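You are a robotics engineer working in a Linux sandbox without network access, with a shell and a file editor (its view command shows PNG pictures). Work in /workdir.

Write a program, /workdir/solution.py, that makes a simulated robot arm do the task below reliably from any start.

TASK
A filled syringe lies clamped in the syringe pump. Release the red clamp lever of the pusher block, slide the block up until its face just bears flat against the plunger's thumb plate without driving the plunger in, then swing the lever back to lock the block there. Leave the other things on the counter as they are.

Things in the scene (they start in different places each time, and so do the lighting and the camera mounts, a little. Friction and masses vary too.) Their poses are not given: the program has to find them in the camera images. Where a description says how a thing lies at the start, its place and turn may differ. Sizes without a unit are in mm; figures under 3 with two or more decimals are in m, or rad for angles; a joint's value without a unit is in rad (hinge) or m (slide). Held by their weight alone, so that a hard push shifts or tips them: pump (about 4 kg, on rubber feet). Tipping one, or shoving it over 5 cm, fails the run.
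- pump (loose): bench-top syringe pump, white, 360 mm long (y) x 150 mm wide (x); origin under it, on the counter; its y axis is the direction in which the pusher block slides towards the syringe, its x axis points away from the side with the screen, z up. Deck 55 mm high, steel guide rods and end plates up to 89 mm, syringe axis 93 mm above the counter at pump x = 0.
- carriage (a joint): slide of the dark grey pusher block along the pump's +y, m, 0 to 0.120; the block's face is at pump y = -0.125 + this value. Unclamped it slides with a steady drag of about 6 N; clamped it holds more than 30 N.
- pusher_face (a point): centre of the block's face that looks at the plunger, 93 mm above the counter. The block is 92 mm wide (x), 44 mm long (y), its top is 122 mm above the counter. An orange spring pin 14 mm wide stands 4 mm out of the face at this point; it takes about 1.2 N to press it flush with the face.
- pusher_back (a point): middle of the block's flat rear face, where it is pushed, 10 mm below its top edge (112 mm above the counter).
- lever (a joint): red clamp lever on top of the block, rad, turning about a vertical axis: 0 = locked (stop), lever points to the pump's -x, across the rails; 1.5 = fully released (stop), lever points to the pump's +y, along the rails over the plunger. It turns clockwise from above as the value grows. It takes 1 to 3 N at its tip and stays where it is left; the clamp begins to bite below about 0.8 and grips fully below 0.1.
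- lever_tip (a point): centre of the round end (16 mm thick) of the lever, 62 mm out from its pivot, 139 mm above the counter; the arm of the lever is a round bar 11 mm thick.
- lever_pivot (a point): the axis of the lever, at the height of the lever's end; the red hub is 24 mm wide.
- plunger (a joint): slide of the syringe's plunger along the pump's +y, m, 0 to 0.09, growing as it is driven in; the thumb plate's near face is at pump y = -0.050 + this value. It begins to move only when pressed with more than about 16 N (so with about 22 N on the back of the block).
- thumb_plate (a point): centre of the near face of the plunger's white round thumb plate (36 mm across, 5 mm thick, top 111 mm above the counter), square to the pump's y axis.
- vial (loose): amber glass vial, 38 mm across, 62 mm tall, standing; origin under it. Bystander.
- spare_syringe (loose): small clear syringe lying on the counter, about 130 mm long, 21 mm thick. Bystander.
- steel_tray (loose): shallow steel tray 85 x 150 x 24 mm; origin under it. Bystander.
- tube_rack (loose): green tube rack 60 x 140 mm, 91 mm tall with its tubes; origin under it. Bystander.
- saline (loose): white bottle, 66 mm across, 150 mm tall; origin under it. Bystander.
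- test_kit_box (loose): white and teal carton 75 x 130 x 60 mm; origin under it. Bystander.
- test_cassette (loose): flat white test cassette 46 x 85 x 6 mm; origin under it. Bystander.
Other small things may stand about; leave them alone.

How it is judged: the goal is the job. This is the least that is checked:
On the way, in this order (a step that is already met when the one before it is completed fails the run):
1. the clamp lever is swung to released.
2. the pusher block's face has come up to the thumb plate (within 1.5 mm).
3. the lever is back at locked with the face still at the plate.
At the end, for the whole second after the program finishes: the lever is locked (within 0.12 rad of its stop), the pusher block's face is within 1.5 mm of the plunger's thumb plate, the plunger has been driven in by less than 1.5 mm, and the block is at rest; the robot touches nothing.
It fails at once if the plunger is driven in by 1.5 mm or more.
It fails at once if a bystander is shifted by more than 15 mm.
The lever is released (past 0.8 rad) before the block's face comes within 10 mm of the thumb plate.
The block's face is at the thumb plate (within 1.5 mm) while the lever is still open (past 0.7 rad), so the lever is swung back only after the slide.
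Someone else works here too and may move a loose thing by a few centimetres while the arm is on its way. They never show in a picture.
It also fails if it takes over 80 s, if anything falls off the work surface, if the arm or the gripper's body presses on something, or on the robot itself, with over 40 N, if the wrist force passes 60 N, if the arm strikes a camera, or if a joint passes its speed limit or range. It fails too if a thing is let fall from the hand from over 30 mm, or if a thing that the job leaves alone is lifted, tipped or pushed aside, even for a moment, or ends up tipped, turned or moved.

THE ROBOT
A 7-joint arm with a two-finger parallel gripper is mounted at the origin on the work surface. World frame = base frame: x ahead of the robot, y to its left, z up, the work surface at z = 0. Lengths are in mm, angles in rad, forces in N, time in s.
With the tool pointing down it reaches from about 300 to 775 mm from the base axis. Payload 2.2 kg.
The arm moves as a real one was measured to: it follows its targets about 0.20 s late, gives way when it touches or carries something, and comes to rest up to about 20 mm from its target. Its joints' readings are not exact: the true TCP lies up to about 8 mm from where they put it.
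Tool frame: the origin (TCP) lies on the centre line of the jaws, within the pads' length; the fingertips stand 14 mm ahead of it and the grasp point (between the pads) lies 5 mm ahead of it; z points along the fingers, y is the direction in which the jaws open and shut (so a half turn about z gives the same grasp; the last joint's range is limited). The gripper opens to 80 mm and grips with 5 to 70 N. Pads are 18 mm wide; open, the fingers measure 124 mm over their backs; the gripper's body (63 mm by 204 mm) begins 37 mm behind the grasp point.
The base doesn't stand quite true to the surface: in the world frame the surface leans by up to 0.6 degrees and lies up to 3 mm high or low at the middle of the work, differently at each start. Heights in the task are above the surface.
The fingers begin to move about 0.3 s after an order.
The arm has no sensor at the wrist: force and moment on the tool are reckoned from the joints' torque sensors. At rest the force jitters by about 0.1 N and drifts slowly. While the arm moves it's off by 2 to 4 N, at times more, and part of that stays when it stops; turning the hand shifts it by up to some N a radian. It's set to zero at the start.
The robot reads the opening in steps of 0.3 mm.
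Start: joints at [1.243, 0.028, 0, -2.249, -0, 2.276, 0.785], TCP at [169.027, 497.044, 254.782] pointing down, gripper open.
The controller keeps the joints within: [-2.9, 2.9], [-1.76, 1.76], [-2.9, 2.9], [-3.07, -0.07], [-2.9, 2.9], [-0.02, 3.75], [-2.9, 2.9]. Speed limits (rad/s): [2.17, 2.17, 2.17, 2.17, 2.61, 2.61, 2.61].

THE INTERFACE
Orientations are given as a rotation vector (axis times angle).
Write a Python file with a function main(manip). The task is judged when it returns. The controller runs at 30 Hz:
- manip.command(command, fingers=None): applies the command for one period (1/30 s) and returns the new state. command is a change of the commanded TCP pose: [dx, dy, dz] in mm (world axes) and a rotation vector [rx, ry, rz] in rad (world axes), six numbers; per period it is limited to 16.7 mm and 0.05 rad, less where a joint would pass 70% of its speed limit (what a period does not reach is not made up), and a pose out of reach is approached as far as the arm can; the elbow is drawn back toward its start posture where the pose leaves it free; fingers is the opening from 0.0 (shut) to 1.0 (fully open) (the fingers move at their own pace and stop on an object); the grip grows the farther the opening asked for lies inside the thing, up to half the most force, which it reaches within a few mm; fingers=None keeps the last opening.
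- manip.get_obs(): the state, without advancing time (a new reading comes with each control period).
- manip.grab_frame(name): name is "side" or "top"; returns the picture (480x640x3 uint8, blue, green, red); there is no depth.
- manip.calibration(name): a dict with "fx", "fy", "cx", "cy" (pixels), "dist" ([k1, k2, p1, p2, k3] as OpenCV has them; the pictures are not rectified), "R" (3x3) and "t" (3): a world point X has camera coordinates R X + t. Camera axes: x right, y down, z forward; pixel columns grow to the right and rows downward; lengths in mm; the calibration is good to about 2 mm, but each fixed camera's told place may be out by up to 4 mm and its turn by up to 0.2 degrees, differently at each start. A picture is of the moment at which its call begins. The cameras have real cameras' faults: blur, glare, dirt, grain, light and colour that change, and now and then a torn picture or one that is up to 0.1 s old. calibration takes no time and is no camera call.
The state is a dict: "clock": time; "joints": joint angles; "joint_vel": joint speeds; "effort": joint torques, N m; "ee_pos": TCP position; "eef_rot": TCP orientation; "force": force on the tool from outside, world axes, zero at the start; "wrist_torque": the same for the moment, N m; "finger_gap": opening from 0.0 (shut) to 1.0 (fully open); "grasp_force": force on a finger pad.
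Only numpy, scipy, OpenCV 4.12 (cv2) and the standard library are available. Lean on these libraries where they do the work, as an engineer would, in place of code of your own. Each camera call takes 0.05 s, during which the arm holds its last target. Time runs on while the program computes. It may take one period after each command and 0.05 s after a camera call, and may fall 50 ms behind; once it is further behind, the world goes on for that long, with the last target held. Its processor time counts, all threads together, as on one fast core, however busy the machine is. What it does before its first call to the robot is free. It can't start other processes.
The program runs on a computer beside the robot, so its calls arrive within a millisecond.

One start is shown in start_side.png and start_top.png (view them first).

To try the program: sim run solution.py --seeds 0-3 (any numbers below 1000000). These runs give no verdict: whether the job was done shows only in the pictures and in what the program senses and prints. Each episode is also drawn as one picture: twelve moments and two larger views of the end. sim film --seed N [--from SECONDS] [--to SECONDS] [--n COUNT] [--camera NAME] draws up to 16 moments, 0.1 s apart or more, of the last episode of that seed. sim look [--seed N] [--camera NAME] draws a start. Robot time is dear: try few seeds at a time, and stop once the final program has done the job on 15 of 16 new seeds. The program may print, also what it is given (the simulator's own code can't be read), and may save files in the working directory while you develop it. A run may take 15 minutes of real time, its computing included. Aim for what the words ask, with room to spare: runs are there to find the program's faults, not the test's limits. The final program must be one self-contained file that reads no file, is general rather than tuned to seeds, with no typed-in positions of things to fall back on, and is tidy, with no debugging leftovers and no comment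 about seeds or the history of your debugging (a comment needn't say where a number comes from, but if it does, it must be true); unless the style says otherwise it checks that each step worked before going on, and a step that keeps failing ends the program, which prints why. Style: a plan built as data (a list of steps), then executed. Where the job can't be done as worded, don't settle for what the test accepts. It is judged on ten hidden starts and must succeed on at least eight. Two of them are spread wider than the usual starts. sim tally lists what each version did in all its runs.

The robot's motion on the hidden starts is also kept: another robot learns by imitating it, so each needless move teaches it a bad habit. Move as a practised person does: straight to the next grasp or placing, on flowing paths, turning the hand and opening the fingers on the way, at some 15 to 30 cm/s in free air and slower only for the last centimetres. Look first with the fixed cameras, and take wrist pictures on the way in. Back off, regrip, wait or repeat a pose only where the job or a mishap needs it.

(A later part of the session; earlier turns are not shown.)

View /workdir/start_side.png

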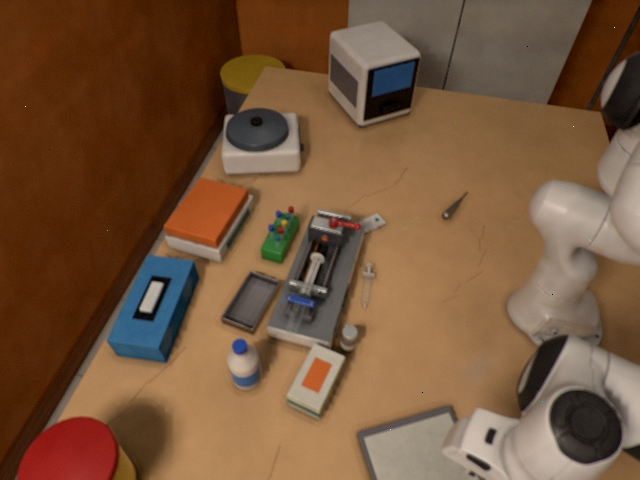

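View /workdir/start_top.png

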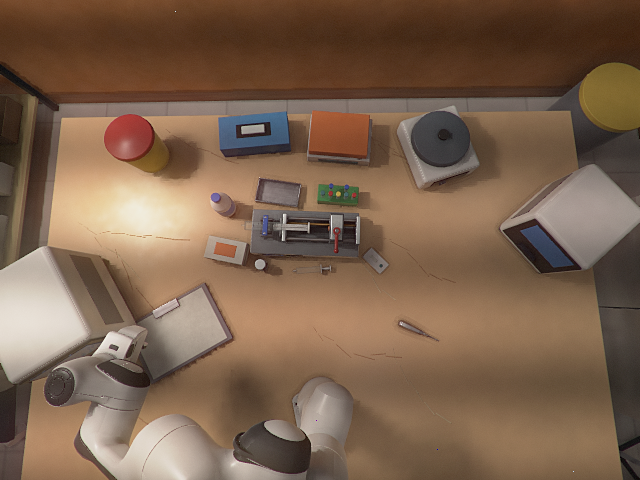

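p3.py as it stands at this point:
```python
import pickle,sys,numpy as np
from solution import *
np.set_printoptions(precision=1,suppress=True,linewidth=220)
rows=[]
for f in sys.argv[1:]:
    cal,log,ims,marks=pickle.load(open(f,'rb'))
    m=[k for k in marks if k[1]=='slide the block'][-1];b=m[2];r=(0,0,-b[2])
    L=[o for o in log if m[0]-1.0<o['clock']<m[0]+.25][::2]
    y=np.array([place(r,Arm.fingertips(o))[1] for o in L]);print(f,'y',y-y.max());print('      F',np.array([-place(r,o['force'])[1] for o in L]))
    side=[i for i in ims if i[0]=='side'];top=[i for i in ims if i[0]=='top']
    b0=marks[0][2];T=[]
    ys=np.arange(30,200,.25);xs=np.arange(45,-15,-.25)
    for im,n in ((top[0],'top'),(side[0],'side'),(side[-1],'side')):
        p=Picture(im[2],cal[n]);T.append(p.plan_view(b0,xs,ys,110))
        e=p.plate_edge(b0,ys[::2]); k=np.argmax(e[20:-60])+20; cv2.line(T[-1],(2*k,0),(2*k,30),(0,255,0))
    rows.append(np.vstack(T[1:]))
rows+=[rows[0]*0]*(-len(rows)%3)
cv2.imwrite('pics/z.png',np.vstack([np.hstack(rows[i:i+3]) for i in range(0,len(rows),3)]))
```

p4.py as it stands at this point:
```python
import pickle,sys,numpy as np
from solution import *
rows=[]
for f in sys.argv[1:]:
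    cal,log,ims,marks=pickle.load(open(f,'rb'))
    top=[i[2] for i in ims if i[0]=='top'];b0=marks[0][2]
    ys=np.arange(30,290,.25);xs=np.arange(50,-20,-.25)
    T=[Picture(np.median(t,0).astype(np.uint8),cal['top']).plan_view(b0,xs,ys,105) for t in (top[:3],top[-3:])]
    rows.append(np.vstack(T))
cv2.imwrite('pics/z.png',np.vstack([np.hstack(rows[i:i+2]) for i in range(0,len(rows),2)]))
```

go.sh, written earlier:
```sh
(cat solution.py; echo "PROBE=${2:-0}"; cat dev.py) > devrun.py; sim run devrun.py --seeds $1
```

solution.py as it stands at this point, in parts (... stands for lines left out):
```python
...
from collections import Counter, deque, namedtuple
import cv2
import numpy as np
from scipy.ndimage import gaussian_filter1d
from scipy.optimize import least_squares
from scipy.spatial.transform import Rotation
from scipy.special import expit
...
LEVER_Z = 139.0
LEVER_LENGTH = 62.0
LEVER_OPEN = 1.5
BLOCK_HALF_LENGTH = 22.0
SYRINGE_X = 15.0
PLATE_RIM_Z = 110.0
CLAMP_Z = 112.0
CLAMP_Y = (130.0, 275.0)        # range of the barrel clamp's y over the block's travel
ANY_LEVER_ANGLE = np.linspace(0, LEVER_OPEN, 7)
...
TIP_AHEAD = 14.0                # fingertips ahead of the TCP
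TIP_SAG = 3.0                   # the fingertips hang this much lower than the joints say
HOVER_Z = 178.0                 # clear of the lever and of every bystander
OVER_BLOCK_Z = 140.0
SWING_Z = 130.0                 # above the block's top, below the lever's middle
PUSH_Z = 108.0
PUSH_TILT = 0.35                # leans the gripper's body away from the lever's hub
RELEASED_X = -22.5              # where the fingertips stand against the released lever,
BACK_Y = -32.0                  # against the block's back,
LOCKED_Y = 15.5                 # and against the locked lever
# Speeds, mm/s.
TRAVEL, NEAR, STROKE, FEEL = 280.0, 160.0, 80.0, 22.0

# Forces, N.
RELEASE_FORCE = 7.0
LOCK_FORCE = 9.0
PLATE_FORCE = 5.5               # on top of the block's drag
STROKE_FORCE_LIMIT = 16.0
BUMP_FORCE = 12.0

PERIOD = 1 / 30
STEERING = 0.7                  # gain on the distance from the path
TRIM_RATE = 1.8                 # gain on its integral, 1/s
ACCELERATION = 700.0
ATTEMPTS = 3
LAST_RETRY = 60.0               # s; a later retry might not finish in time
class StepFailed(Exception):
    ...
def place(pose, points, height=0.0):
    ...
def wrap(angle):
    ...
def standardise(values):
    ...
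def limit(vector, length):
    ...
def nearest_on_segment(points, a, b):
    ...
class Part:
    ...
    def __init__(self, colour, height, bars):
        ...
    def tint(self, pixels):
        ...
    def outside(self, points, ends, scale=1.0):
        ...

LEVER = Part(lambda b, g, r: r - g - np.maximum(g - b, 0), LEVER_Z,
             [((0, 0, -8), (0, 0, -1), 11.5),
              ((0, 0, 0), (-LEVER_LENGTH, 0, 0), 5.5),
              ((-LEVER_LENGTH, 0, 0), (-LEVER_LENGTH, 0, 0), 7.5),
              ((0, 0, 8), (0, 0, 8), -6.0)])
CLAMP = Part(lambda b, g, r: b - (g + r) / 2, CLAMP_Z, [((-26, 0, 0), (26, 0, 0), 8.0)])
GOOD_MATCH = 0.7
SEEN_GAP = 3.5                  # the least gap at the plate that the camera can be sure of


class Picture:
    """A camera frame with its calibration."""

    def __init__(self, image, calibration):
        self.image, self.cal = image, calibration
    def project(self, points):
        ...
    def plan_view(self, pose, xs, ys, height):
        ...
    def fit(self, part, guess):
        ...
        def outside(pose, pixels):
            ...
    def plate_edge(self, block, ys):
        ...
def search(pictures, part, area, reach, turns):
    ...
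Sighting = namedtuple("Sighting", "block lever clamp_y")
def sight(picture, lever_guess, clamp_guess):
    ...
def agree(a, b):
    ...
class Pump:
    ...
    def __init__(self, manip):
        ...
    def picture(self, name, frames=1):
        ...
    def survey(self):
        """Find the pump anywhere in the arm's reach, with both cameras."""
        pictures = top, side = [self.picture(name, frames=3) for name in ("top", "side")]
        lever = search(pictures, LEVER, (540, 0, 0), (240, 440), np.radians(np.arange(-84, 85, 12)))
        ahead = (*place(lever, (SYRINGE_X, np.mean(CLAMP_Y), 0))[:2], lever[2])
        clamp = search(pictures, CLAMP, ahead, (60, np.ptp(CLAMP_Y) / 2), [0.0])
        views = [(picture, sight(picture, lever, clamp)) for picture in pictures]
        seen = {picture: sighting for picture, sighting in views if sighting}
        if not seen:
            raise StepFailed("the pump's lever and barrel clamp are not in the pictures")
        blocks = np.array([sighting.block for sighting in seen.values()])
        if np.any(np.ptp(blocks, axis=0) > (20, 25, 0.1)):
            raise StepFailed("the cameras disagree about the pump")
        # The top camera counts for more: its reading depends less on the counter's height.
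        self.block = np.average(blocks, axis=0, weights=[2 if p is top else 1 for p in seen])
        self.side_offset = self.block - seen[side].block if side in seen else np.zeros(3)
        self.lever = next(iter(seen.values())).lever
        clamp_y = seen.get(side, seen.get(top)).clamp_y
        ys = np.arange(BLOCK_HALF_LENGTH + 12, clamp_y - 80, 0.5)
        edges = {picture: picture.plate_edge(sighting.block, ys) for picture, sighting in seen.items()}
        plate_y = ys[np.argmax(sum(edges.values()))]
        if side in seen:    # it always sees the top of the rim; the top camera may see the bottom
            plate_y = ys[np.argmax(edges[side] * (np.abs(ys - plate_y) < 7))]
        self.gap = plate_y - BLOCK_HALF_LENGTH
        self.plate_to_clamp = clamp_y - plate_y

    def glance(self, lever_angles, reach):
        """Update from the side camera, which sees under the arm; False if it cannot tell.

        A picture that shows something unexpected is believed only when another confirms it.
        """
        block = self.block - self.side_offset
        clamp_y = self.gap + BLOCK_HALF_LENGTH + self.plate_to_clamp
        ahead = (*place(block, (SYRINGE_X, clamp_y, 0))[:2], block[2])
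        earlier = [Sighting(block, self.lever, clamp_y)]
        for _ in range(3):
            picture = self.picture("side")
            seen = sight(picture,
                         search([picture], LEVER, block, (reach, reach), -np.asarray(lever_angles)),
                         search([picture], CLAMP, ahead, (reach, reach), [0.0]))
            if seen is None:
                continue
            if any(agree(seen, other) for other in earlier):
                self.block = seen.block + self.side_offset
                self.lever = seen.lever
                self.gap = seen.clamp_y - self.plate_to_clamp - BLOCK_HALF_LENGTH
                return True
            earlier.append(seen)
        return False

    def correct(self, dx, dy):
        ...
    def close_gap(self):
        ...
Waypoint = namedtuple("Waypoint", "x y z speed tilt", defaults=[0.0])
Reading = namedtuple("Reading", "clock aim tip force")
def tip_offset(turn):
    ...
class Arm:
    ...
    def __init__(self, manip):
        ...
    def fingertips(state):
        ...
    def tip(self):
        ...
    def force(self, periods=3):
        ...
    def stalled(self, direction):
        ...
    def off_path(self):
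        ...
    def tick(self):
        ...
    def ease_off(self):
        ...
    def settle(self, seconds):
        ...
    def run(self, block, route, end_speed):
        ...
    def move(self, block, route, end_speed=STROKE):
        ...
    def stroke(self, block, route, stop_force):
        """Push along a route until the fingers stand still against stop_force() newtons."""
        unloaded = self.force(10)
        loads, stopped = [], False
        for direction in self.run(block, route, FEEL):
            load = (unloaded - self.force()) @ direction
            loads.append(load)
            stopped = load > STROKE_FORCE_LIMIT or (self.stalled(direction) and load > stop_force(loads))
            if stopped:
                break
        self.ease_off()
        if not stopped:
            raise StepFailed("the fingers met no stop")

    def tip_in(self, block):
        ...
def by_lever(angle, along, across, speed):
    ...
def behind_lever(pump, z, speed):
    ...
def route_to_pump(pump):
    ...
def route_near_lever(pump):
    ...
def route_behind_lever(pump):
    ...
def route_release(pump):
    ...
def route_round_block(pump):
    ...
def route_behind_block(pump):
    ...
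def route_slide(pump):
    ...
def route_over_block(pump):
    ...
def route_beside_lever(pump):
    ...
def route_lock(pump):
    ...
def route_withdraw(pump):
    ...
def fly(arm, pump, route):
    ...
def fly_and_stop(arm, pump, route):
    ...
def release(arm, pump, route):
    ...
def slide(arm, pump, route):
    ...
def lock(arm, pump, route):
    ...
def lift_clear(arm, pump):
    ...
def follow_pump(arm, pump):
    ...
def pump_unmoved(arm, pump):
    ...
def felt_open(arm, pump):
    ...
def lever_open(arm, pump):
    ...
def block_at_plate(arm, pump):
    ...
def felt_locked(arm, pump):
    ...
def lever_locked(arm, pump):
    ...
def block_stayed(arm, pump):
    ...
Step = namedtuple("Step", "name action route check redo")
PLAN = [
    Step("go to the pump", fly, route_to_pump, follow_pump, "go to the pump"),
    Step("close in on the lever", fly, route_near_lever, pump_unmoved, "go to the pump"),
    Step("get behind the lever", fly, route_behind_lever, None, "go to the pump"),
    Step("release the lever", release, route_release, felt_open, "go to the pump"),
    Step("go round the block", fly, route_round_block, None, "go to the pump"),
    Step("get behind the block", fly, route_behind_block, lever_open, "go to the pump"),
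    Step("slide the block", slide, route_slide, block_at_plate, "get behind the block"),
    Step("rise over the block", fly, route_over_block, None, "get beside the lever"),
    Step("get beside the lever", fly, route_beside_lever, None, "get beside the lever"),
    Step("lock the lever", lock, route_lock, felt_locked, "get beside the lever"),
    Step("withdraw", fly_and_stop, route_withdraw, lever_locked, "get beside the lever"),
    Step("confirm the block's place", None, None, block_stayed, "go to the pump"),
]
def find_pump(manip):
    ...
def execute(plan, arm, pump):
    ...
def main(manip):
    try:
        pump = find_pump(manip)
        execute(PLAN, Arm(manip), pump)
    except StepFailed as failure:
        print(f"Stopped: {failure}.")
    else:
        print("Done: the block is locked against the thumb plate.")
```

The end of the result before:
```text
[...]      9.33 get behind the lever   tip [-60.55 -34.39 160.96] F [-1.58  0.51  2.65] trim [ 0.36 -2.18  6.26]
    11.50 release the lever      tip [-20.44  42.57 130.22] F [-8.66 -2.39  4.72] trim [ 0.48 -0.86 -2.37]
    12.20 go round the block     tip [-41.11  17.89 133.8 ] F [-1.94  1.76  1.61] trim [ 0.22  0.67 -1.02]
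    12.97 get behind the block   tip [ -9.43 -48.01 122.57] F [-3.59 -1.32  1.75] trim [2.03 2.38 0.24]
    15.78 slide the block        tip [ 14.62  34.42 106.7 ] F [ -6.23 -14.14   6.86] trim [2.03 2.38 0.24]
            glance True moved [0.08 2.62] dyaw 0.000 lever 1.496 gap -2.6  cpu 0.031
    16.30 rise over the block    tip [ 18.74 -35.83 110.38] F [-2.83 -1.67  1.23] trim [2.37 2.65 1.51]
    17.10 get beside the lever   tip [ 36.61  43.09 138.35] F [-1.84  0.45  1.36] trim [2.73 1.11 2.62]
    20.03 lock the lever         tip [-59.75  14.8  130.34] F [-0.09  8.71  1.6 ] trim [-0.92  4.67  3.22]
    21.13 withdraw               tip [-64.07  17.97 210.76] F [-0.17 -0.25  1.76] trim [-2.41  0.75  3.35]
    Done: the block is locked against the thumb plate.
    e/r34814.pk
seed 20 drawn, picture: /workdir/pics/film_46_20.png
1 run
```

```bash
cd /workdir; python3 - <<'E'
s=open('solution.py').read()
def rep(a,b):
    global s
    assert s.count(a)==1,a
    s=s.replace(a,b)
rep('''            stopped = load > STROKE_FORCE_LIMIT or (self.stalled(direction) and load > stop_force(loads))
''','''            margin = 0.0 if self.stalled(direction) else MOVING_MARGIN
            stopped = load > min(stop_force(loads) + margin, STROKE_FORCE_LIMIT)
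''')
rep("STROKE_FORCE_LIMIT = 16.0\n","MOVING_MARGIN = 5.0             # extra allowed while the fingers still advance\nSTROKE_FORCE_LIMIT = 16.0\n")
rep("until the fingers stand still against stop_force() newtons.","until the fingers stand still against stop_force(loads so far).")
rep('''        self.gap = plate_y - BLOCK''','''        plate_y += EDGE_BLUR
        self.gap = plate_y - BLOCK''')
rep("GOOD_MATCH = 0.7\n","GOOD_MATCH = 0.7\nEDGE_BLUR = 2.5                 # blur makes the white plate seem to begin this much early\n")
rep('''            earlier.append(seen)
        return False''','''            earlier.append(seen)
        print("The side camera has no clear view of the pump; going on by touch.")
        return False''')
rep('''print("Done: the block is locked against the thumb plate.")''','''print(f"Done: lever at {pump.lever:.2f} rad, block {pump.gap:.1f} mm from the plate by camera.")''')
open('solution.py','w').write(s)
E
cat solution.py; awk 'length>105' solution.py
```

```text
"""Bring a syringe pump's pusher block up to the plunger and lock it there.

The fixed cameras find the pump by its red lever and blue barrel clamp. The shut fingers then
swing the lever open, push the block from behind and swing the lever back; each of these
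strokes ends by feel, against its stop. The job is the list PLAN, which main() executes.

Lengths are in mm. Routes are fingertip positions in the block's frame: origin on the counter
under the lever's pivot, axes those of the pump.
"""
from collections import Counter, deque, namedtuple

import cv2
import numpy as np
from scipy.ndimage import gaussian_filter1d
from scipy.optimize import least_squares
from scipy.spatial.transform import Rotation
from scipy.special import expit

cv2.setNumThreads(1)

# The pump, in the block's frame.
LEVER_Z = 139.0
LEVER_LENGTH = 62.0
LEVER_OPEN = 1.5
BLOCK_HALF_LENGTH = 22.0
SYRINGE_X = 15.0
PLATE_RIM_Z = 110.0
CLAMP_Z = 112.0
CLAMP_Y = (130.0, 275.0)        # range of the barrel clamp's y over the block's travel
ANY_LEVER_ANGLE = np.linspace(0, LEVER_OPEN, 7)

# The hand and its routes.
TIP_AHEAD = 14.0                # fingertips ahead of the TCP
TIP_SAG = 3.0                   # the fingertips hang this much lower than the joints say
HOVER_Z = 178.0                 # clear of the lever and of every bystander
OVER_BLOCK_Z = 140.0
SWING_Z = 130.0                 # above the block's top, below the lever's middle
PUSH_Z = 108.0
PUSH_TILT = 0.35                # leans the gripper's body away from the lever's hub
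RELEASED_X = -22.5              # where the fingertips stand against the released lever,
BACK_Y = -32.0                  # against the block's back,
LOCKED_Y = 15.5                 # and against the locked lever

# Speeds, mm/s.
TRAVEL, NEAR, STROKE, FEEL = 280.0, 160.0, 80.0, 22.0

# Forces, N.
RELEASE_FORCE = 7.0
LOCK_FORCE = 9.0
PLATE_FORCE = 5.5               # on top of the block's drag
MOVING_MARGIN = 5.0             # extra allowed while the fingers still advance
STROKE_FORCE_LIMIT = 16.0
BUMP_FORCE = 12.0

PERIOD = 1 / 30
STEERING = 0.7                  # gain on the distance from the path
TRIM_RATE = 1.8                 # gain on its integral, 1/s
ACCELERATION = 700.0
ATTEMPTS = 3
LAST_RETRY = 60.0               # s; a later retry might not finish in time


class StepFailed(Exception):
    """A step did not have its effect."""


# ---------------------------------------------------------------- geometry

def place(pose, points, height=0.0):
    """World coordinates of points given in the frame of a planar pose (x, y, turn)."""
    c, s = np.cos(pose[2]), np.sin(pose[2])
    axes = np.array([[c, s, 0], [-s, c, 0], [0, 0, 1]])
    return np.asarray(points, float) @ axes + (pose[0], pose[1], height)


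def wrap(angle):
    return (angle + np.pi) % (2 * np.pi) - np.pi


def standardise(values):
    values = values - values.mean()
    return values / (np.linalg.norm(values) + 1e-9)


def limit(vector, length):
    return vector * min(1.0, length / (np.linalg.norm(vector) + 1e-9))


def nearest_on_segment(points, a, b):
    along = np.sum((points - a) * (b - a), -1) / (np.sum((b - a) ** 2, -1) + 1e-9)
    return a + np.clip(along, 0, 1)[..., None] * (b - a)


# ---------------------------------------------------------------- vision

class Part:
    """A coloured part: round bars (end, end, radius); one of negative radius is cut out."""

    def __init__(self, colour, height, bars):
        self.colour, self.height = colour, height
        self.ends = np.array([bar[:2] for bar in bars], float)
        self.radii = np.array([bar[2] for bar in bars], float)

    def tint(self, pixels):
        """How strongly BGR pixels show the part's colour."""
        return self.colour(*np.moveaxis(np.log(pixels.astype(np.float32) + 100), -1, 0))

    def outside(self, points, ends, scale=1.0):
        """Signed distance of 2-D points from the outline of the part drawn between ends."""
        distance = np.full(points.shape[:-1], np.inf)
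        for (a, b), radius in zip(ends, self.radii * scale):
            gap = np.linalg.norm(points - nearest_on_segment(points, a, b), axis=-1) - abs(radius)
            distance = np.minimum(distance, gap) if radius > 0 else np.maximum(distance, -gap)
        return distance


LEVER = Part(lambda b, g, r: r - g - np.maximum(g - b, 0), LEVER_Z,
             [((0, 0, -8), (0, 0, -1), 11.5),
              ((0, 0, 0), (-LEVER_LENGTH, 0, 0), 5.5),
              ((-LEVER_LENGTH, 0, 0), (-LEVER_LENGTH, 0, 0), 7.5),
              ((0, 0, 8), (0, 0, 8), -6.0)])
CLAMP = Part(lambda b, g, r: b - (g + r) / 2, CLAMP_Z, [((-26, 0, 0), (26, 0, 0), 8.0)])
GOOD_MATCH = 0.7
EDGE_BLUR = 2.5                 # blur makes the white plate seem to begin this much early
SEEN_GAP = 3.5                  # the least gap at the plate that the camera can be sure of


class Picture:
    """A camera frame with its calibration."""

    def __init__(self, image, calibration):
        self.image, self.cal = image, calibration

    def project(self, points):
        """Pixels of world points (cv2.projectPoints is too slow for whole grids)."""
        cal = self.cal
        local = points @ cal["R"].T + cal["t"]
        x, y = local[..., 0] / local[..., 2], local[..., 1] / local[..., 2]
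        k1, k2, p1, p2, k3 = cal["dist"]
        r2 = x * x + y * y
        radial = 1 + r2 * (k1 + r2 * (k2 + r2 * k3))
        u = x * radial + 2 * p1 * x * y + p2 * (r2 + 2 * x * x)
        v = y * radial + 2 * p2 * x * y + p1 * (r2 + 2 * y * y)
        return np.stack([cal["fx"] * u + cal["cx"], cal["fy"] * v + cal["cy"]], -1)

    def plan_view(self, pose, xs, ys, height):
        """The picture resampled on a level grid in the frame of pose, indexed [x, y]."""
        grid = np.stack(np.meshgrid(xs, ys, [0.0], indexing="ij"), -1)[:, :, 0]
        pixels = self.project(place(pose, grid, height)).astype(np.float32)
        return cv2.remap(self.image, pixels, None, cv2.INTER_LINEAR,
                         borderMode=cv2.BORDER_REPLICATE)

    def fit(self, part, guess):
        """Refine a part's planar pose; returns it and its correlation with the picture."""
        centre = place(guess, (0, 0, 0), part.height)
        scale = self.cal["fx"] / (self.cal["R"] @ centre + self.cal["t"])[2]

        def outside(pose, pixels):
            return part.outside(pixels, self.project(place(pose, part.ends, part.height)), scale)

        size = self.image.shape[1::-1]
        pixels = np.mgrid[-40:41, -40:41].reshape(2, -1).T + self.project(centre).astype(int)
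        pixels = pixels[np.all((pixels >= 0) & (pixels < size), 1) & (outside(guess, pixels) < 5)]
        if len(pixels) < 50:
            return guess, 0.0
        seen = standardise(part.tint(self.image[pixels[:, 1], pixels[:, 0]]))
        result = least_squares(lambda pose: standardise(expit(-outside(pose, pixels) / 0.6)) - seen,
                               guess, x_scale=(1, 1, 0.02), ftol=3e-3, max_nfev=8)
        return result.x, 1 - result.cost

    def plate_edge(self, block, ys):
        """Rise in brightness along the syringe's axis, strongest at the thumb plate's rim."""
        strip = self.plan_view(block, SYRINGE_X + np.arange(-7.0, 5.0), ys, PLATE_RIM_Z)
        profile = np.log(strip[..., :2].mean((0, 2)) + 20)
        return gaussian_filter1d(profile, 4, order=1, mode="nearest")


def search(pictures, part, area, reach, turns):
    """Best template match of a part within reach (x, y) of the pose area, over all pictures."""
    step, half = 4.0, 20
    xs, ys = (step * np.arange(-(r // step) - half, r // step + half + 1) for r in reach)
    views = [part.tint(picture.plan_view(area, xs, ys, part.height)) for picture in pictures]
    cells = step * np.moveaxis(np.mgrid[-half:half + 1, -half:half + 1], 0, -1)
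    matches = []
    for turn in turns:
        outside = part.outside(cells, place((0, 0, turn), part.ends)[..., :2])
        mask = (outside < 14).astype(np.float32)
        template = np.zeros_like(mask)
        template[mask > 0] = standardise(expit(-outside[mask > 0] / 2))
        score = 0
        for view in views:
            match, total, squares = (cv2.matchTemplate(image, kernel, cv2.TM_CCORR) for image, kernel
                                     in ((view, template), (view, mask), (view ** 2, mask)))
            # The floor under the variance keeps plain surfaces from matching by their grain.
            variance = np.maximum(squares - total ** 2 / mask.sum(), 0) + mask.sum() * 0.02 ** 2
            score = score + match / np.sqrt(variance)
        i, j = np.unravel_index(np.argmax(score), score.shape)
        x, y, _ = place(area, (xs[i + half], ys[j + half], 0))
        matches.append((score[i, j], x, y, area[2] + turn))
    return np.array(max(matches)[1:])


# block: planar pose of the block's frame; lever: its angle; clamp_y: the barrel clamp's y.
Sighting = namedtuple("Sighting", "block lever clamp_y")


def sight(picture, lever_guess, clamp_guess):
    """What one picture says about the pump, or None if it does not show both landmarks."""
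    lever, lever_match = picture.fit(LEVER, lever_guess)
    clamp, clamp_match = picture.fit(CLAMP, clamp_guess)
    dx, dy = clamp[:2] - lever[:2]
    if min(lever_match, clamp_match) < GOOD_MATCH or np.hypot(dx, dy) < CLAMP_Y[0] - 20:
        return None
    clamp_y = np.sqrt(dx * dx + dy * dy - SYRINGE_X ** 2)
    yaw = wrap(np.arctan2(-dx, dy) + np.arctan2(SYRINGE_X, clamp_y))
    if abs(wrap(yaw - clamp[2])) > 0.25:
        return None
    return Sighting(np.array([lever[0], lever[1], yaw]), wrap(yaw - lever[2]), clamp_y)


def agree(a, b):
    return (np.all(np.abs(a.block - b.block) < (4.5, 4.5, 0.03))
            and abs(a.lever - b.lever) < 0.09 and abs(a.clamp_y - b.clamp_y) < 4.5)


class Pump:
    """What is known of the pump: its block's pose, the lever's angle and the gap to close."""

    def __init__(self, manip):
        self.manip = manip
        self.calibration = {name: manip.calibration(name) for name in ("top", "side")}
        self.block = self.lever = self.gap = None
        self.side_offset = None     # from where the side camera sees the block to where it is
        self.plate_to_clamp = None

    def picture(self, name, frames=1):
        """One frame, or the median of three, which removes tears and grain."""
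        images = [self.manip.grab_frame(name) for _ in range(frames)]
        if frames == 3:
            a, b, c = images
            images = [np.clip(c, np.minimum(a, b), np.maximum(a, b))]
        return Picture(images[0], self.calibration[name])

    def survey(self):
        """Find the pump anywhere in the arm's reach, with both cameras."""
        pictures = top, side = [self.picture(name, frames=3) for name in ("top", "side")]
        lever = search(pictures, LEVER, (540, 0, 0), (240, 440), np.radians(np.arange(-84, 85, 12)))
        ahead = (*place(lever, (SYRINGE_X, np.mean(CLAMP_Y), 0))[:2], lever[2])
        clamp = search(pictures, CLAMP, ahead, (60, np.ptp(CLAMP_Y) / 2), [0.0])
        views = [(picture, sight(picture, lever, clamp)) for picture in pictures]
        seen = {picture: sighting for picture, sighting in views if sighting}
        if not seen:
            raise StepFailed("the pump's lever and barrel clamp are not in the pictures")
        blocks = np.array([sighting.block for sighting in seen.values()])
        if np.any(np.ptp(blocks, axis=0) > (20, 25, 0.1)):
            raise StepFailed("the cameras disagree about the pump")
        # The top camera counts for more: its reading depends less on the counter's height.
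        self.block = np.average(blocks, axis=0, weights=[2 if p is top else 1 for p in seen])
        self.side_offset = self.block - seen[side].block if side in seen else np.zeros(3)
        self.lever = next(iter(seen.values())).lever
        clamp_y = seen.get(side, seen.get(top)).clamp_y
        ys = np.arange(BLOCK_HALF_LENGTH + 12, clamp_y - 80, 0.5)
        edges = {picture: picture.plate_edge(sighting.block, ys) for picture, sighting in seen.items()}
        plate_y = ys[np.argmax(sum(edges.values()))]
        if side in seen:    # it always sees the top of the rim; the top camera may see the bottom
            plate_y = ys[np.argmax(edges[side] * (np.abs(ys - plate_y) < 7))]
        plate_y += EDGE_BLUR
        self.gap = plate_y - BLOCK_HALF_LENGTH
        self.plate_to_clamp = clamp_y - plate_y

    def glance(self, lever_angles, reach):
        """Update from the side camera, which sees under the arm; False if it cannot tell.

        A picture that shows something unexpected is believed only when another confirms it.
        """
        block = self.block - self.side_offset
        clamp_y = self.gap + BLOCK_HALF_LENGTH + self.plate_to_clamp
        ahead = (*place(block, (SYRINGE_X, clamp_y, 0))[:2], block[2])
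        earlier = [Sighting(block, self.lever, clamp_y)]
        for _ in range(3):
            picture = self.picture("side")
            seen = sight(picture,
                         search([picture], LEVER, block, (reach, reach), -np.asarray(lever_angles)),
                         search([picture], CLAMP, ahead, (reach, reach), [0.0]))
            if seen is None:
                continue
            if any(agree(seen, other) for other in earlier):
                self.block = seen.block + self.side_offset
                self.lever = seen.lever
                self.gap = seen.clamp_y - self.plate_to_clamp - BLOCK_HALF_LENGTH
                return True
            earlier.append(seen)
        print("The side camera has no clear view of the pump; going on by touch.")
        return False

    def correct(self, dx, dy):
        """Shift the block's frame, for good, to where touch has found it."""
        shift = place((0, 0, self.block[2]), (dx, dy, 0))
        self.block, self.side_offset = self.block + shift, self.side_offset + shift

    def close_gap(self):
        """Take the block to have slid up to the plate."""
        self.block = np.r_[place(self.block, (0, self.gap, 0))[:2], self.block[2]]
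        self.gap = 0.0


# ---------------------------------------------------------------- motion

# A point of a route, the speed on the way to it and the hand's backward lean there.
Waypoint = namedtuple("Waypoint", "x y z speed tilt", defaults=[0.0])
Reading = namedtuple("Reading", "clock aim tip force")


def tip_offset(turn):
    return turn.apply((0, 0, TIP_AHEAD)) - (0, 0, TIP_SAG)


class Arm:
    """Leads the fingertips along routes, smoothing the corners and trimming out the arm's sag."""

    def __init__(self, manip):
        self.manip = manip
        state = manip.get_obs()
        self.sent_position = state["ee_pos"].copy()
        self.sent_turn = Rotation.from_rotvec(state["eef_rot"])
        self.lead = self.fingertips(state)      # runs along the route; the aim is its running mean
        self.lead_turn = self.sent_turn
        self.speed = 0.0
        self.recent = deque([(self.lead, self.lead_turn.as_quat())] * 6, maxlen=6)
        self.error, self.trim, self.trimming = np.zeros(3), np.zeros(3), True
        self.log = deque([Reading(state["clock"], self.lead, self.lead, state["force"])] * 50, maxlen=50)

    @staticmethod
    def fingertips(state):
        return state["ee_pos"] + tip_offset(Rotation.from_rotvec(state["eef_rot"]))

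    @property
    def tip(self):
        return self.log[-1].tip

    def force(self, periods=3):
        return np.mean([reading.force for reading in list(self.log)[-periods:]], axis=0)

    def stalled(self, direction):
        return abs((self.tip - self.log[-5].tip) @ direction) < 0.5

    def off_path(self):
        """From the fingertips to the nearest point of the path they were recently aimed along."""
        aims = np.array([reading.aim for reading in self.log])
        offsets = nearest_on_segment(self.tip, aims[:-1], aims[1:]) - self.tip
        return offsets[np.argmin(np.linalg.norm(offsets, axis=1))]

    def tick(self):
        """Send one period's command. Only sideways errors are corrected, so pushes stay soft."""
        self.recent.append((self.lead, self.lead_turn.as_quat()))
        points, turns = zip(*self.recent)
        aim, turn = np.mean(points, axis=0), Rotation.from_quat(turns).mean()
        self.error += 0.5 * (limit(self.off_path(), 6.0) - self.error)
        if self.trimming:
            self.trim = limit(self.trim + TRIM_RATE * PERIOD * self.error, 20.0)
        target = aim + self.trim + STEERING * self.error - tip_offset(turn)
        shift = limit(target - self.sent_position, 15.0)
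        twist = limit((turn * self.sent_turn.inv()).as_rotvec(), 0.04)
        state = self.manip.command(np.r_[shift, twist], 0.0)
        self.sent_position = self.sent_position + shift
        self.sent_turn = Rotation.from_rotvec(twist) * self.sent_turn
        self.log.append(Reading(state["clock"], aim, self.fingertips(state), state["force"]))

    def ease_off(self):
        """Stop leaning on what the fingers have met."""
        self.lead, self.speed, self.trimming = self.tip, 0.0, True

    def settle(self, seconds):
        self.speed = 0.0
        for _ in range(round(seconds / PERIOD)):
            self.tick()

    def run(self, block, route, end_speed):
        """Advance along a route; yields the direction of travel after each period."""
        down = Rotation.from_matrix([[0, 1, 0], [1, 0, 0], [0, 0, -1]])
        next_speeds = [waypoint.speed for waypoint in route[1:]] + [end_speed]
        left = 0.0
        for waypoint, next_speed in zip(route, next_speeds):
            start, start_turn = self.lead, self.lead_turn
            way = place(block, waypoint[:3]) - start
            length = max(np.linalg.norm(way), 1e-6)
            end_turn = Rotation.from_euler("xz", (waypoint.tilt, block[2])) * down
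            twist = (end_turn * start_turn.inv()).as_rotvec()
            done = -left
            while True:
                braking = np.sqrt(next_speed ** 2 + 2 * ACCELERATION * (length - done))
                self.speed = min(self.speed + ACCELERATION * PERIOD, waypoint.speed, braking)
                if done + self.speed * PERIOD >= length:
                    break
                done = max(done + self.speed * PERIOD, 0.0)
                self.lead = start + way * done / length
                self.lead_turn = Rotation.from_rotvec(twist * done / length) * start_turn
                self.tick()
                yield way / length
            left = length - done
            self.lead, self.lead_turn = start + way, end_turn

    def move(self, block, route, end_speed=STROKE):
        """Follow a route through free air."""
        for direction in self.run(block, route, end_speed):
            if -self.force() @ direction > BUMP_FORCE:
                self.ease_off()
                raise StepFailed("the hand bumped into something")

    def stroke(self, block, route, stop_force):
        """Push along a route until the fingers stand still against stop_force(loads so far)."""
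        unloaded = self.force(10)
        loads, stopped = [], False
        for direction in self.run(block, route, FEEL):
            load = (unloaded - self.force()) @ direction
            loads.append(load)
            margin = 0.0 if self.stalled(direction) else MOVING_MARGIN
            stopped = load > min(stop_force(loads) + margin, STROKE_FORCE_LIMIT)
            if stopped:
                break
        self.ease_off()
        if not stopped:
            raise StepFailed("the fingers met no stop")

    def tip_in(self, block):
        """The fingertips' position in the block's frame."""
        return place((0, 0, -block[2]), self.tip - (block[0], block[1], 0))


# ---------------------------------------------------------------- routes

def by_lever(angle, along, across, speed):
    """A waypoint at swinging height, so far along the lever and so far to its opening side."""
    c, s = np.cos(angle), np.sin(angle)
    return Waypoint(across * s - along * c, across * c + along * s, SWING_Z, speed)


def behind_lever(pump, z, speed):
    return by_lever(pump.lever, 59, -36, speed)._replace(z=z)


def route_to_pump(pump):
    return [behind_lever(pump, HOVER_Z, TRAVEL)]


def route_near_lever(pump):
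    return [behind_lever(pump, HOVER_Z, NEAR), behind_lever(pump, LEVER_Z + 12, STROKE)]


def route_behind_lever(pump):
    return [behind_lever(pump, SWING_Z, STROKE)]


def route_release(pump):
    # Closing in on the pivot keeps the finger from dragging the freed block along.
    angles = np.linspace(min(pump.lever, LEVER_OPEN), LEVER_OPEN, 12)
    return ([by_lever(angle, 59 - 8 * angle, -17, STROKE) for angle in angles]
            + [by_lever(LEVER_OPEN, 46, 25, FEEL)])


def route_round_block(pump):
    return [Waypoint(-48, 38, OVER_BLOCK_Z, NEAR), Waypoint(-42, -28, OVER_BLOCK_Z, NEAR, PUSH_TILT / 2)]


def route_behind_block(pump):
    return [Waypoint(-15, -54, OVER_BLOCK_Z - 6, NEAR, PUSH_TILT * 0.75),
            Waypoint(SYRINGE_X, -54, PUSH_Z, STROKE, PUSH_TILT)]


def route_slide(pump):
    at_plate = BACK_Y + max(pump.gap, 0)
    return [Waypoint(SYRINGE_X, at_plate - 2, PUSH_Z, STROKE, PUSH_TILT),
            Waypoint(SYRINGE_X, at_plate + 50, PUSH_Z, FEEL, PUSH_TILT)]


def route_over_block(pump):
    return [Waypoint(SYRINGE_X + 4, -44, PUSH_Z + 8, STROKE, PUSH_TILT),
            Waypoint(38, -44, OVER_BLOCK_Z + 2, NEAR, PUSH_TILT / 2)]


def route_beside_lever(pump):
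    start = by_lever(pump.lever, 53, 46, STROKE)
    return [start._replace(y=start.y - 22, z=OVER_BLOCK_Z - 4, speed=NEAR), start]


def route_lock(pump):
    # Sliding outward draws the block toward the plate until the clamp bites, and ends with the
    # flat of the fingers on the lever's round end.
    angles = np.linspace(pump.lever, 0, 12)
    return ([by_lever(angle, 62 - 5 * angle, 15, STROKE) for angle in angles]
            + [by_lever(0, 62, -35, FEEL)])


def route_withdraw(pump):
    return [Waypoint(-62, 29, SWING_Z + 6, STROKE), Waypoint(-62, 26, HOVER_Z, NEAR),
            Waypoint(-62, 14, HOVER_Z + 35, NEAR)]


# ---------------------------------------------------------------- actions

def fly(arm, pump, route):
    arm.move(pump.block, route)


def fly_and_stop(arm, pump, route):
    arm.move(pump.block, route, end_speed=FEEL)
    arm.settle(0.3)


def release(arm, pump, route):
    arm.stroke(pump.block, route, lambda loads: RELEASE_FORCE)


def slide(arm, pump, route):
    arm.trimming = False    # the pads stick to the block: trim would only load it sideways
    # Most of the stroke is steady sliding, so its median load is the block's drag.
    arm.stroke(pump.block, route, lambda loads: np.clip(np.median(loads), 6, 9) + PLATE_FORCE)
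    pump.close_gap()


def lock(arm, pump, route):
    arm.stroke(pump.block, route, lambda loads: LOCK_FORCE)


def lift_clear(arm, pump):
    """After a mishap: rise to where the side camera sees the lever, and look again."""
    arm.ease_off()
    x, y, _ = arm.tip_in(pump.block)
    fly_and_stop(arm, pump, [Waypoint(x, y, HOVER_Z, NEAR), Waypoint(x, min(y, -20), HOVER_Z + 10, NEAR)])
    pump.glance(ANY_LEVER_ANGLE, reach=100)


# ---------------------------------------------------------------- checks
# Each stroke has already felt its stop; where the camera cannot tell, that evidence stands.

def follow_pump(arm, pump):
    pump.glance(pump.lever + np.array([-0.2, 0, 0.2]), reach=80)


def pump_unmoved(arm, pump):
    before = pump.block
    follow_pump(arm, pump)
    if np.linalg.norm(pump.block[:2] - before[:2]) > 10:
        raise StepFailed("the pump has been moved")


def felt_open(arm, pump):
    miss = arm.tip_in(pump.block)[0] - RELEASED_X
    if abs(miss) > 16:
        raise StepFailed(f"the fingers stopped {abs(miss):.0f} mm from the released lever's place")
    pump.correct(np.clip(miss, -8, 8), 0)
    pump.lever = LEVER_OPEN


def lever_open(arm, pump):
    if pump.glance(ANY_LEVER_ANGLE, reach=50) and pump.lever < LEVER_OPEN - 0.12:
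        raise StepFailed(f"the lever stands at {pump.lever:.2f} rad, short of released")


def block_at_plate(arm, pump):
    if pump.glance([pump.lever], reach=100) and pump.gap > SEEN_GAP:
        raise StepFailed(f"the block is {pump.gap:.0f} mm short of the plate")
    miss = arm.tip_in(pump.block)[1] - BACK_Y
    if abs(miss) > 16:
        raise StepFailed(f"the fingers stopped {abs(miss):.0f} mm from the end of the slide")
    pump.correct(0, miss)


def felt_locked(arm, pump):
    miss = arm.tip_in(pump.block)[1] - LOCKED_Y
    if miss > 8:
        raise StepFailed(f"the fingers stopped {miss:.0f} mm short of the locked lever's place")
    pump.lever = 0.0


def lever_locked(arm, pump):
    if pump.glance(ANY_LEVER_ANGLE, reach=50) and pump.lever > 0.1:
        raise StepFailed(f"the lever stands at {pump.lever:.2f} rad, short of locked")


def block_stayed(arm, pump):
    if pump.gap > SEEN_GAP:
        raise StepFailed(f"the block has slipped {pump.gap:.1f} mm back from the plate")


# ---------------------------------------------------------------- plan

# After a failure the hand lifts clear and the plan resumes at the step named by redo.
Step = namedtuple("Step", "name action route check redo")
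PLAN = [
    Step("go to the pump", fly, route_to_pump, follow_pump, "go to the pump"),
    Step("close in on the lever", fly, route_near_lever, pump_unmoved, "go to the pump"),
    Step("get behind the lever", fly, route_behind_lever, None, "go to the pump"),
    Step("release the lever", release, route_release, felt_open, "go to the pump"),
    Step("go round the block", fly, route_round_block, None, "go to the pump"),
    Step("get behind the block", fly, route_behind_block, lever_open, "go to the pump"),
    Step("slide the block", slide, route_slide, block_at_plate, "get behind the block"),
    Step("rise over the block", fly, route_over_block, None, "get beside the lever"),
    Step("get beside the lever", fly, route_beside_lever, None, "get beside the lever"),
    Step("lock the lever", lock, route_lock, felt_locked, "get beside the lever"),
    Step("withdraw", fly_and_stop, route_withdraw, lever_locked, "get beside the lever"),
    Step("confirm the block's place", None, None, block_stayed, "go to the pump"),
]


def find_pump(manip):
    pump = Pump(manip)
    for attempt in range(1, ATTEMPTS + 1):
        try:
            pump.survey()
            return pump
        except StepFailed:
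            if attempt == ATTEMPTS:
                raise


def execute(plan, arm, pump):
    names = [step.name for step in plan]
    failures = Counter()
    index, from_above = 0, False
    while index < len(plan):
        step = plan[index]
        try:
            if step.action:
                route = step.route(pump)
                if from_above:
                    route.insert(0, route[0]._replace(z=HOVER_Z, speed=NEAR))
                step.action(arm, pump, route)
            if step.check:
                step.check(arm, pump)
            index, from_above = index + 1, False
        except StepFailed as failure:
            print(f"{step.name}: {failure}")
            failures[step.name] += 1
            lift_clear(arm, pump)
            if failures[step.name] == ATTEMPTS:
                raise StepFailed(f"'{step.name}' failed {ATTEMPTS} times") from failure
            if arm.log[-1].clock > LAST_RETRY:
                raise StepFailed(f"no time is left to try '{step.name}' again") from failure
            index, from_above = names.index(step.redo), True


def main(manip):
    try:
        pump = find_pump(manip)
        execute(PLAN, Arm(manip), pump)
    except StepFailed as failure:
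        print(f"Stopped: {failure}.")
    else:
        print(f"Done: lever at {pump.lever:.2f} rad, block {pump.gap:.1f} mm from the plate by camera.")
    fly_and_stop(arm, pump, [Waypoint(x, y, HOVER_Z, NEAR), Waypoint(x, min(y, -20), HOVER_Z + 10, NEAR)])
```

```bash
cd /workdir; python3 - <<'E'
s=open('solution.py').read()
s=s.replace("SEEN_GAP = 3.5 ","SEEN_GAP = 4.0 ")
s=s.replace('''    fly_and_stop(arm, pump, [Waypoint(x, y, HOVER_Z, NEAR), Waypoint(x, min(y, -20), HOVER_Z + 10, NEAR)])
''','''    route = [Waypoint(x, y, HOVER_Z, NEAR), Waypoint(x, min(y, -20), HOVER_Z + 10, NEAR)]
    fly_and_stop(arm, pump, route)
''')
open('solution.py','w').write(s)
E
sim run solution.py --seeds 100-107
```

```text
seed 100: ran (16.23 s, 0.05 s of it while the program computed)
  peaks (forces smoothed over 0.04 s; joint_speed as a share of its limit): {'wrist_N': 14.88, 'joint_speed': 0.38}
  printed:
    Done: lever at -0.00 rad, block -0.3 mm from the plate by camera.
seed 101: ran (17.24 s, 0.06 s of it while the program computed)
  peaks (forces smoothed over 0.04 s; joint_speed as a share of its limit): {'wrist_N': 13.94, 'joint_speed': 0.4}
  printed:
    Done: lever at -0.00 rad, block -1.0 mm from the plate by camera.
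seed 102: ran (15.86 s, 0.07 s of it while the program computed)
  peaks (forces smoothed over 0.04 s; joint_speed as a share of its limit): {'wrist_N': 15.44, 'joint_speed': 0.39}
  printed:
    Done: lever at -0.00 rad, block 0.9 mm from the plate by camera.
seed 103: ran (16.48 s, 0.1 s of it while the program computed)
  peaks (forces smoothed over 0.04 s; joint_speed as a share of its limit): {'wrist_N': 13.39, 'joint_speed': 0.53}
  printed:
    Done: lever at -0.05 rad, block -4.5 mm from the plate by camera.
seed 104: ran (16.38 s, 0.07 s of it while the program computed)
  peaks (forces smoothed over 0.04 s; joint_speed as a share of its limit): {'wrist_N': 13.4, 'joint_speed': 0.45}
  printed:
    Done: lever at -0.00 rad, block 0.7 mm from the plate by camera.
seed 105: ran (16.28 s)
  peaks (forces smoothed over 0.04 s; joint_speed as a share of its limit): {'wrist_N': 15.03, 'joint_speed': 0.37}
  printed:
    Done: lever at 0.01 rad, block -0.8 mm from the plate by camera.
seed 106: ran (15.65 s)
  peaks (forces smoothed over 0.04 s; joint_speed as a share of its limit): {'wrist_N': 12.57, 'joint_speed': 0.37}
  printed:
    Done: lever at -0.02 rad, block -1.9 mm from the plate by camera.
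seed 107: ran (17.02 s)
  peaks (forces smoothed over 0.04 s; joint_speed as a share of its limit): {'wrist_N': 12.71, 'joint_speed': 0.41}
  printed:
    Done: lever at -0.02 rad, block -4.0 mm from the plate by camera.
seed 100 drawn, picture: /workdir/pics/film_54_100.png
seed 101 drawn, picture: /workdir/pics/film_54_101.png
seed 102 drawn, picture: /workdir/pics/film_54_102.png
seed 103 drawn, picture: /workdir/pics/film_54_103.png
seed 104 drawn, picture: /workdir/pics/film_54_104.png
seed 105 drawn, picture: /workdir/pics/film_54_105.png
seed 106 drawn, picture: /workdir/pics/film_54_106.png
seed 107 drawn, picture: /workdir/pics/film_54_107.png
8 run
```

```bash
cd /workdir; sim run solution.py --seeds 108-115 | grep -v drawn; (bash go.sh 103 1; bash go.sh 107 1) > o.txt; grep -E "survey|glance|PROBE|slide" o.txt; F=$(grep -o 'e/r.*pk' o.txt); python3 p3.py $F; cp pics/z.png pics/z2.png; python3 p4.py $F
```

View /workdir/pics/z.png

View /workdir/pics/film_54_102.png

```text
seed 108: ran (16.3 s, 0.05 s of it while the program computed)
  peaks (forces smoothed over 0.04 s; joint_speed as a share of its limit): {'wrist_N': 14.9, 'joint_speed': 0.38}
  printed:
    Done: lever at 0.02 rad, block -0.2 mm from the plate by camera.
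seed 109: ran (15.64 s, 0.06 s of it while the program computed)
  peaks (forces smoothed over 0.04 s; joint_speed as a share of its limit): {'wrist_N': 14.78, 'joint_speed': 0.42}
  printed:
    Done: lever at 0.00 rad, block -0.3 mm from the plate by camera.
seed 110: ran (17.32 s)
  peaks (forces smoothed over 0.04 s; joint_speed as a share of its limit): {'wrist_N': 12.32, 'joint_speed': 0.4}
  printed:
    Done: lever at 0.00 rad, block 0.8 mm from the plate by camera.
seed 111: ran (17.12 s, 0.07 s of it while the program computed)
  peaks (forces smoothed over 0.04 s; joint_speed as a share of its limit): {'wrist_N': 13.67, 'joint_speed': 0.49}
  printed:
    Done: lever at -0.04 rad, block -2.9 mm from the plate by camera.
seed 112: ran (16.48 s)
  peaks (forces smoothed over 0.04 s; joint_speed as a share of its limit): {'wrist_N': 12.69, 'joint_speed': 0.42}
  printed:
    Done: lever at 0.04 rad, block -0.2 mm from the plate by camera.
seed 113: ran (17.3 s, 0.05 s of it while the program computed)
  peaks (forces smoothed over 0.04 s; joint_speed as a share of its limit): {'wrist_N': 13.54, 'joint_speed': 0.46}
  printed:
    Done: lever at -0.03 rad, block -2.1 mm from the plate by camera.
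seed 114: ran (17.17 s, 0.06 s of it while the program computed)
  peaks (forces smoothed over 0.04 s; joint_speed as a share of its limit): {'wrist_N': 11.61, 'joint_speed': 0.46}
  printed:
    Done: lever at -0.02 rad, block -3.3 mm from the plate by camera.
seed 115: ran (17.16 s, 0.07 s of it while the program computed)
  peaks (forces smoothed over 0.04 s; joint_speed as a share of its limit): {'wrist_N': 15.12, 'joint_speed': 0.43}
  printed:
    Done: lever at -0.02 rad, block -2.8 mm from the plate by camera.
8 run
    survey [ 476.01 -194.56    0.25] [ 1.96 -0.3   0.  ] lever 0.001 gap 48.0
            glance True moved [-0.17  0.43] dyaw -0.002 lever -0.053 gap 47.7  cpu 0.072
            glance True moved [-0.07  1.09] dyaw -0.001 lever -0.070 gap 46.7  cpu 0.056
            glance True moved [-0.58 -0.24] dyaw -0.002 lever 1.502 gap 47.0  cpu 0.060
     9.87 slide the block        tip [ 14.57   9.28 107.56] F [ -4.35 -11.71   1.45] trim [ 2.01 -3.89 -0.37]
            glance True moved [0.17 3.28] dyaw 0.002 lever 1.475 gap -3.4  cpu 0.032
            glance True moved [-0.04  0.71] dyaw 0.000 lever -0.032 gap -3.9  cpu 0.062
    PROBE back dy -0.16  top z -2.6
    survey [ 567.29 -163.99    0.16] [ 0.79 -5.85 -0.  ] lever -0.005 gap 59.0
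            glance True moved [0.39 2.16] dyaw 0.005 lever -0.084 gap 57.0  cpu 0.065
            glance True moved [-0.46 -2.21] dyaw -0.003 lever -0.049 gap 59.2  cpu 0.050
            glance True moved [-0.21 -0.53] dyaw -0.001 lever 1.517 gap 59.9  cpu 0.069
    10.47 slide the block        tip [ 18.33  30.23 105.58] F [  4.04 -10.52  -0.88] trim [ 3.53 -1.01 -0.32]
            glance True moved [0.86 2.95] dyaw 0.005 lever 1.494 gap -3.1  cpu 0.036
            glance True moved [0.4  0.73] dyaw 0.006 lever -0.025 gap -4.0  cpu 0.064
    PROBE back dy -0.14  top z 0.3
e/r9604.pk y [-10.   -8.3  -6.9  -5.5  -4.2  -3.1  -2.1  -1.2  -0.4  -0.4  -0.3  -0.2  -0.2  -0.1  -0.1   0.   -0.1  -0.4]
      F [ 6.6  6.6  5.2  6.1  5.2  7.5  6.2  5.4  6.6  6.6  6.5  7.7  8.6 10.6 11.6 12.7 11.9  7.9]
e/r31700.pk y [-11.4 -10.   -8.5  -7.   -5.5  -4.1  -2.9  -2.   -1.   -0.4  -0.4  -0.3  -0.2  -0.2  -0.1   0.   -0.   -0.3]
      F [ 4.2  6.5  5.1  4.5  4.5  4.5  5.5  5.1  5.8  7.   7.6  8.4  9.   9.5 10.1 11.8 11.   7.7]
```

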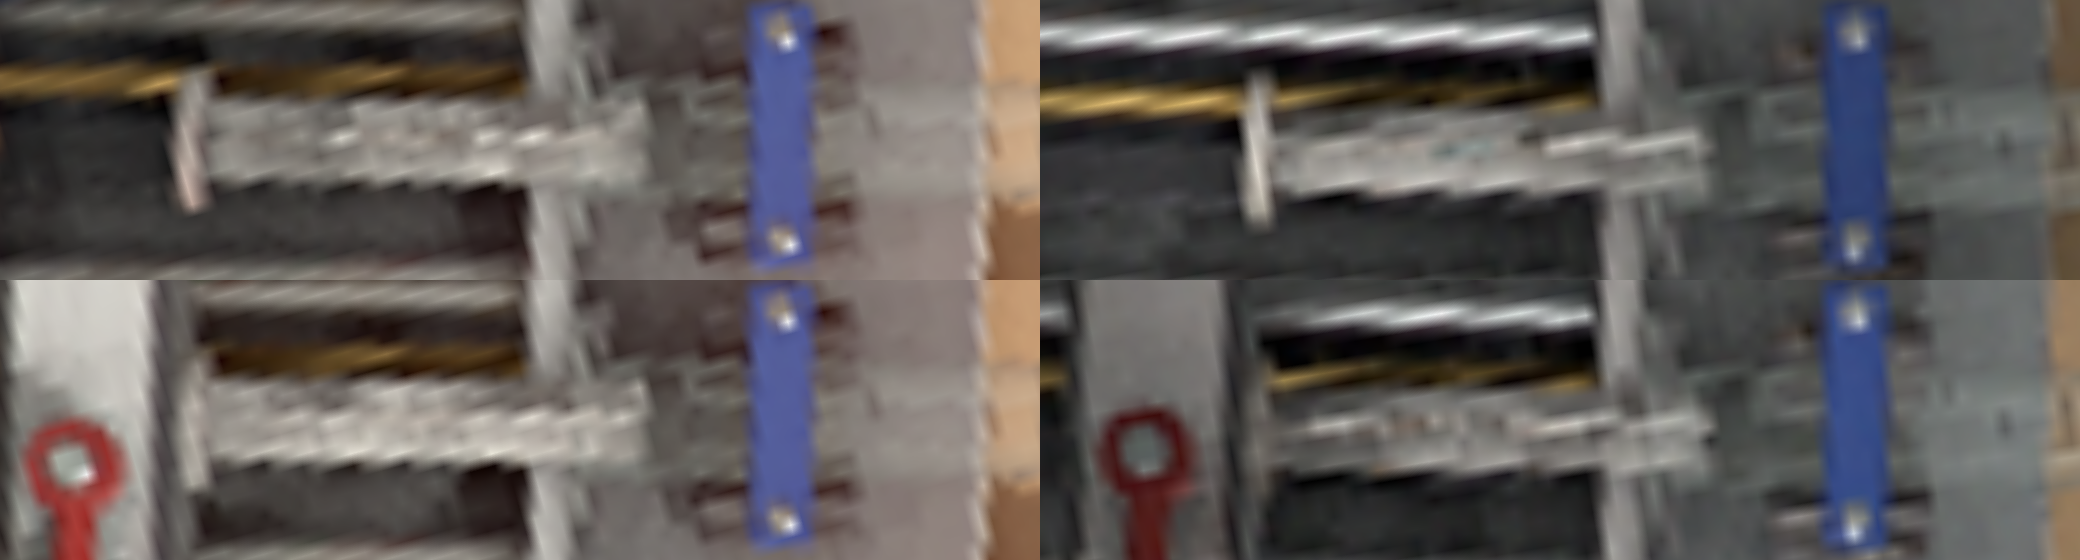

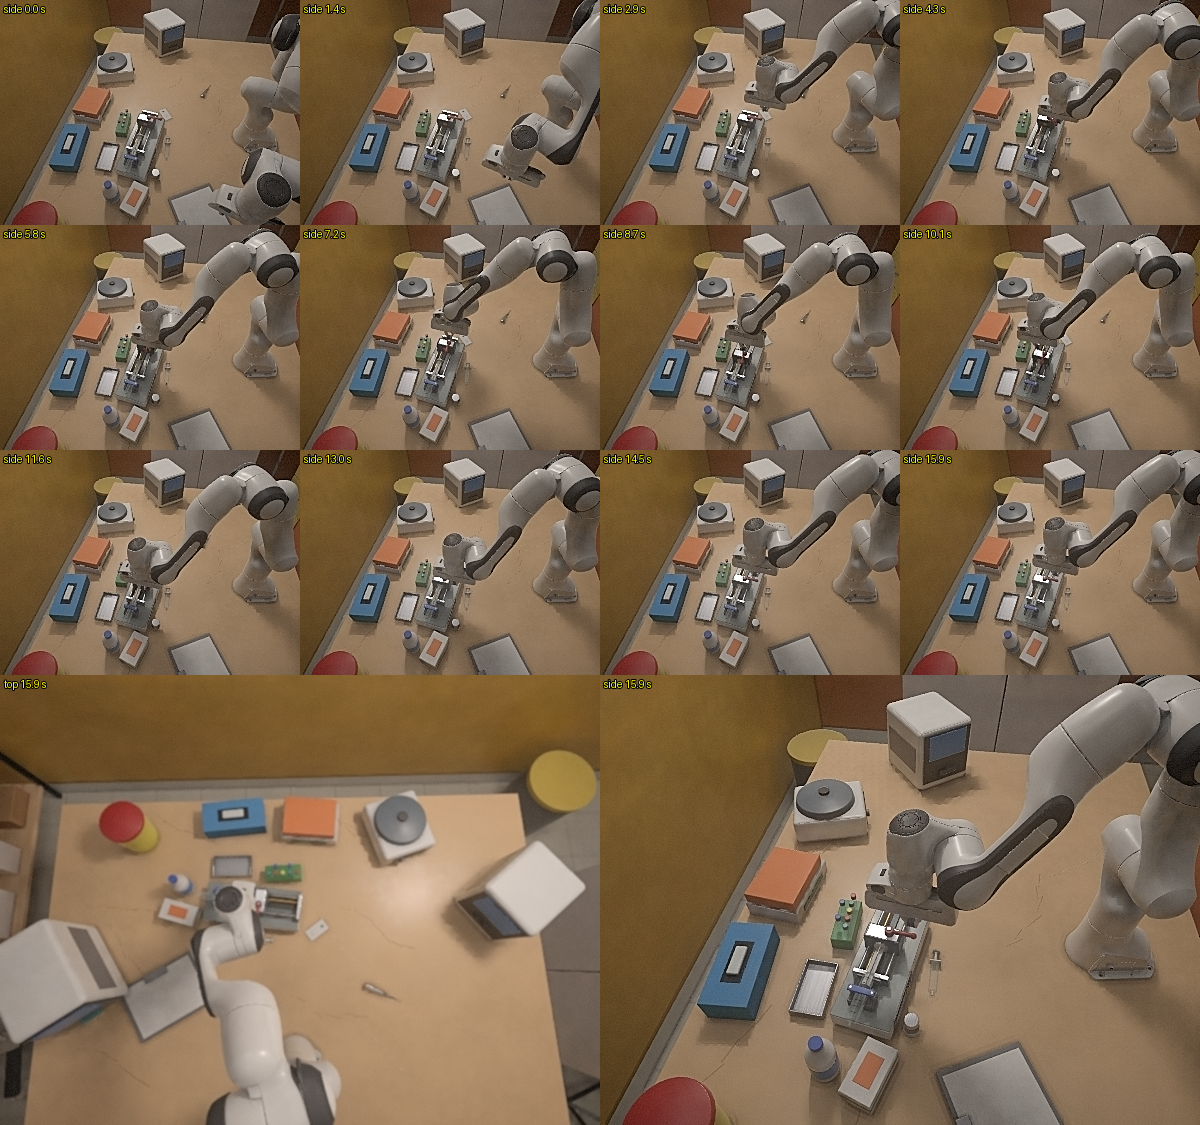

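```bash
cd /workdir; sim tally; rm -rf __pycache__; grep -nE "open\(|pickle|TRACE|seed" solution.py
```

```text
version 1, probe.py: 12 runs, on seeds 0-11; peak wrist force 0 N, highest fall 0 mm, largest shift of a thing to be left alone 0 mm
version 2, exp1.py: 3 runs, on seeds 0-2; peak wrist force 14 N, highest fall 0 mm, largest shift of a thing to be left alone 0 mm
version 3, devrun.py: 2 runs, on seeds 0-1; peak wrist force 15 N, highest fall 0 mm, largest shift of a thing to be left alone 0 mm
version 4, devrun.py: 6 runs, on seeds 1-6; peak wrist force 16 N, highest fall 0 mm, largest shift of a thing to be left alone 0 mm
version 5, devrun.py: 4 runs, on seeds 7-10; peak wrist force 16 N, highest fall 0 mm, largest shift of a thing to be left alone 0 mm
version 6, devfault.py: 2 runs, on seeds 11-12; peak wrist force 21 N, highest fall 0 mm, largest shift of a thing to be left alone 0 mm
version 7, devrun.py: 4 runs, on seeds 13-16; peak wrist force 16 N, highest fall 0 mm, largest shift of a thing to be left alone 0 mm
version 8, devrun.py: 3 runs, on seeds 14-16; peak wrist force 16 N, highest fall 0 mm, largest shift of a thing to be left alone 0 mm
version 9, devrun.py: 6 runs, on seeds 16-21; peak wrist force 15 N, highest fall 0 mm, largest shift of a thing to be left alone 0 mm
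version 10, devfault.py: 4 runs, on seeds 16-17,19-20; peak wrist force 21 N, highest fall 0 mm, largest shift of a thing to be left alone 0 mm
version 11, solution.py as it stands: 16 runs, on seeds 100-115; peak wrist force 15 N, highest fall 0 mm, largest shift of a thing to be left alone 0 mm
version 12, devrun.py: 2 runs, on seeds 103,107; peak wrist force 14 N, highest fall 0 mm, largest shift of a thing to be left alone 0 mm
548:def felt_open(arm, pump):
556:def lever_open(arm, pump):
```

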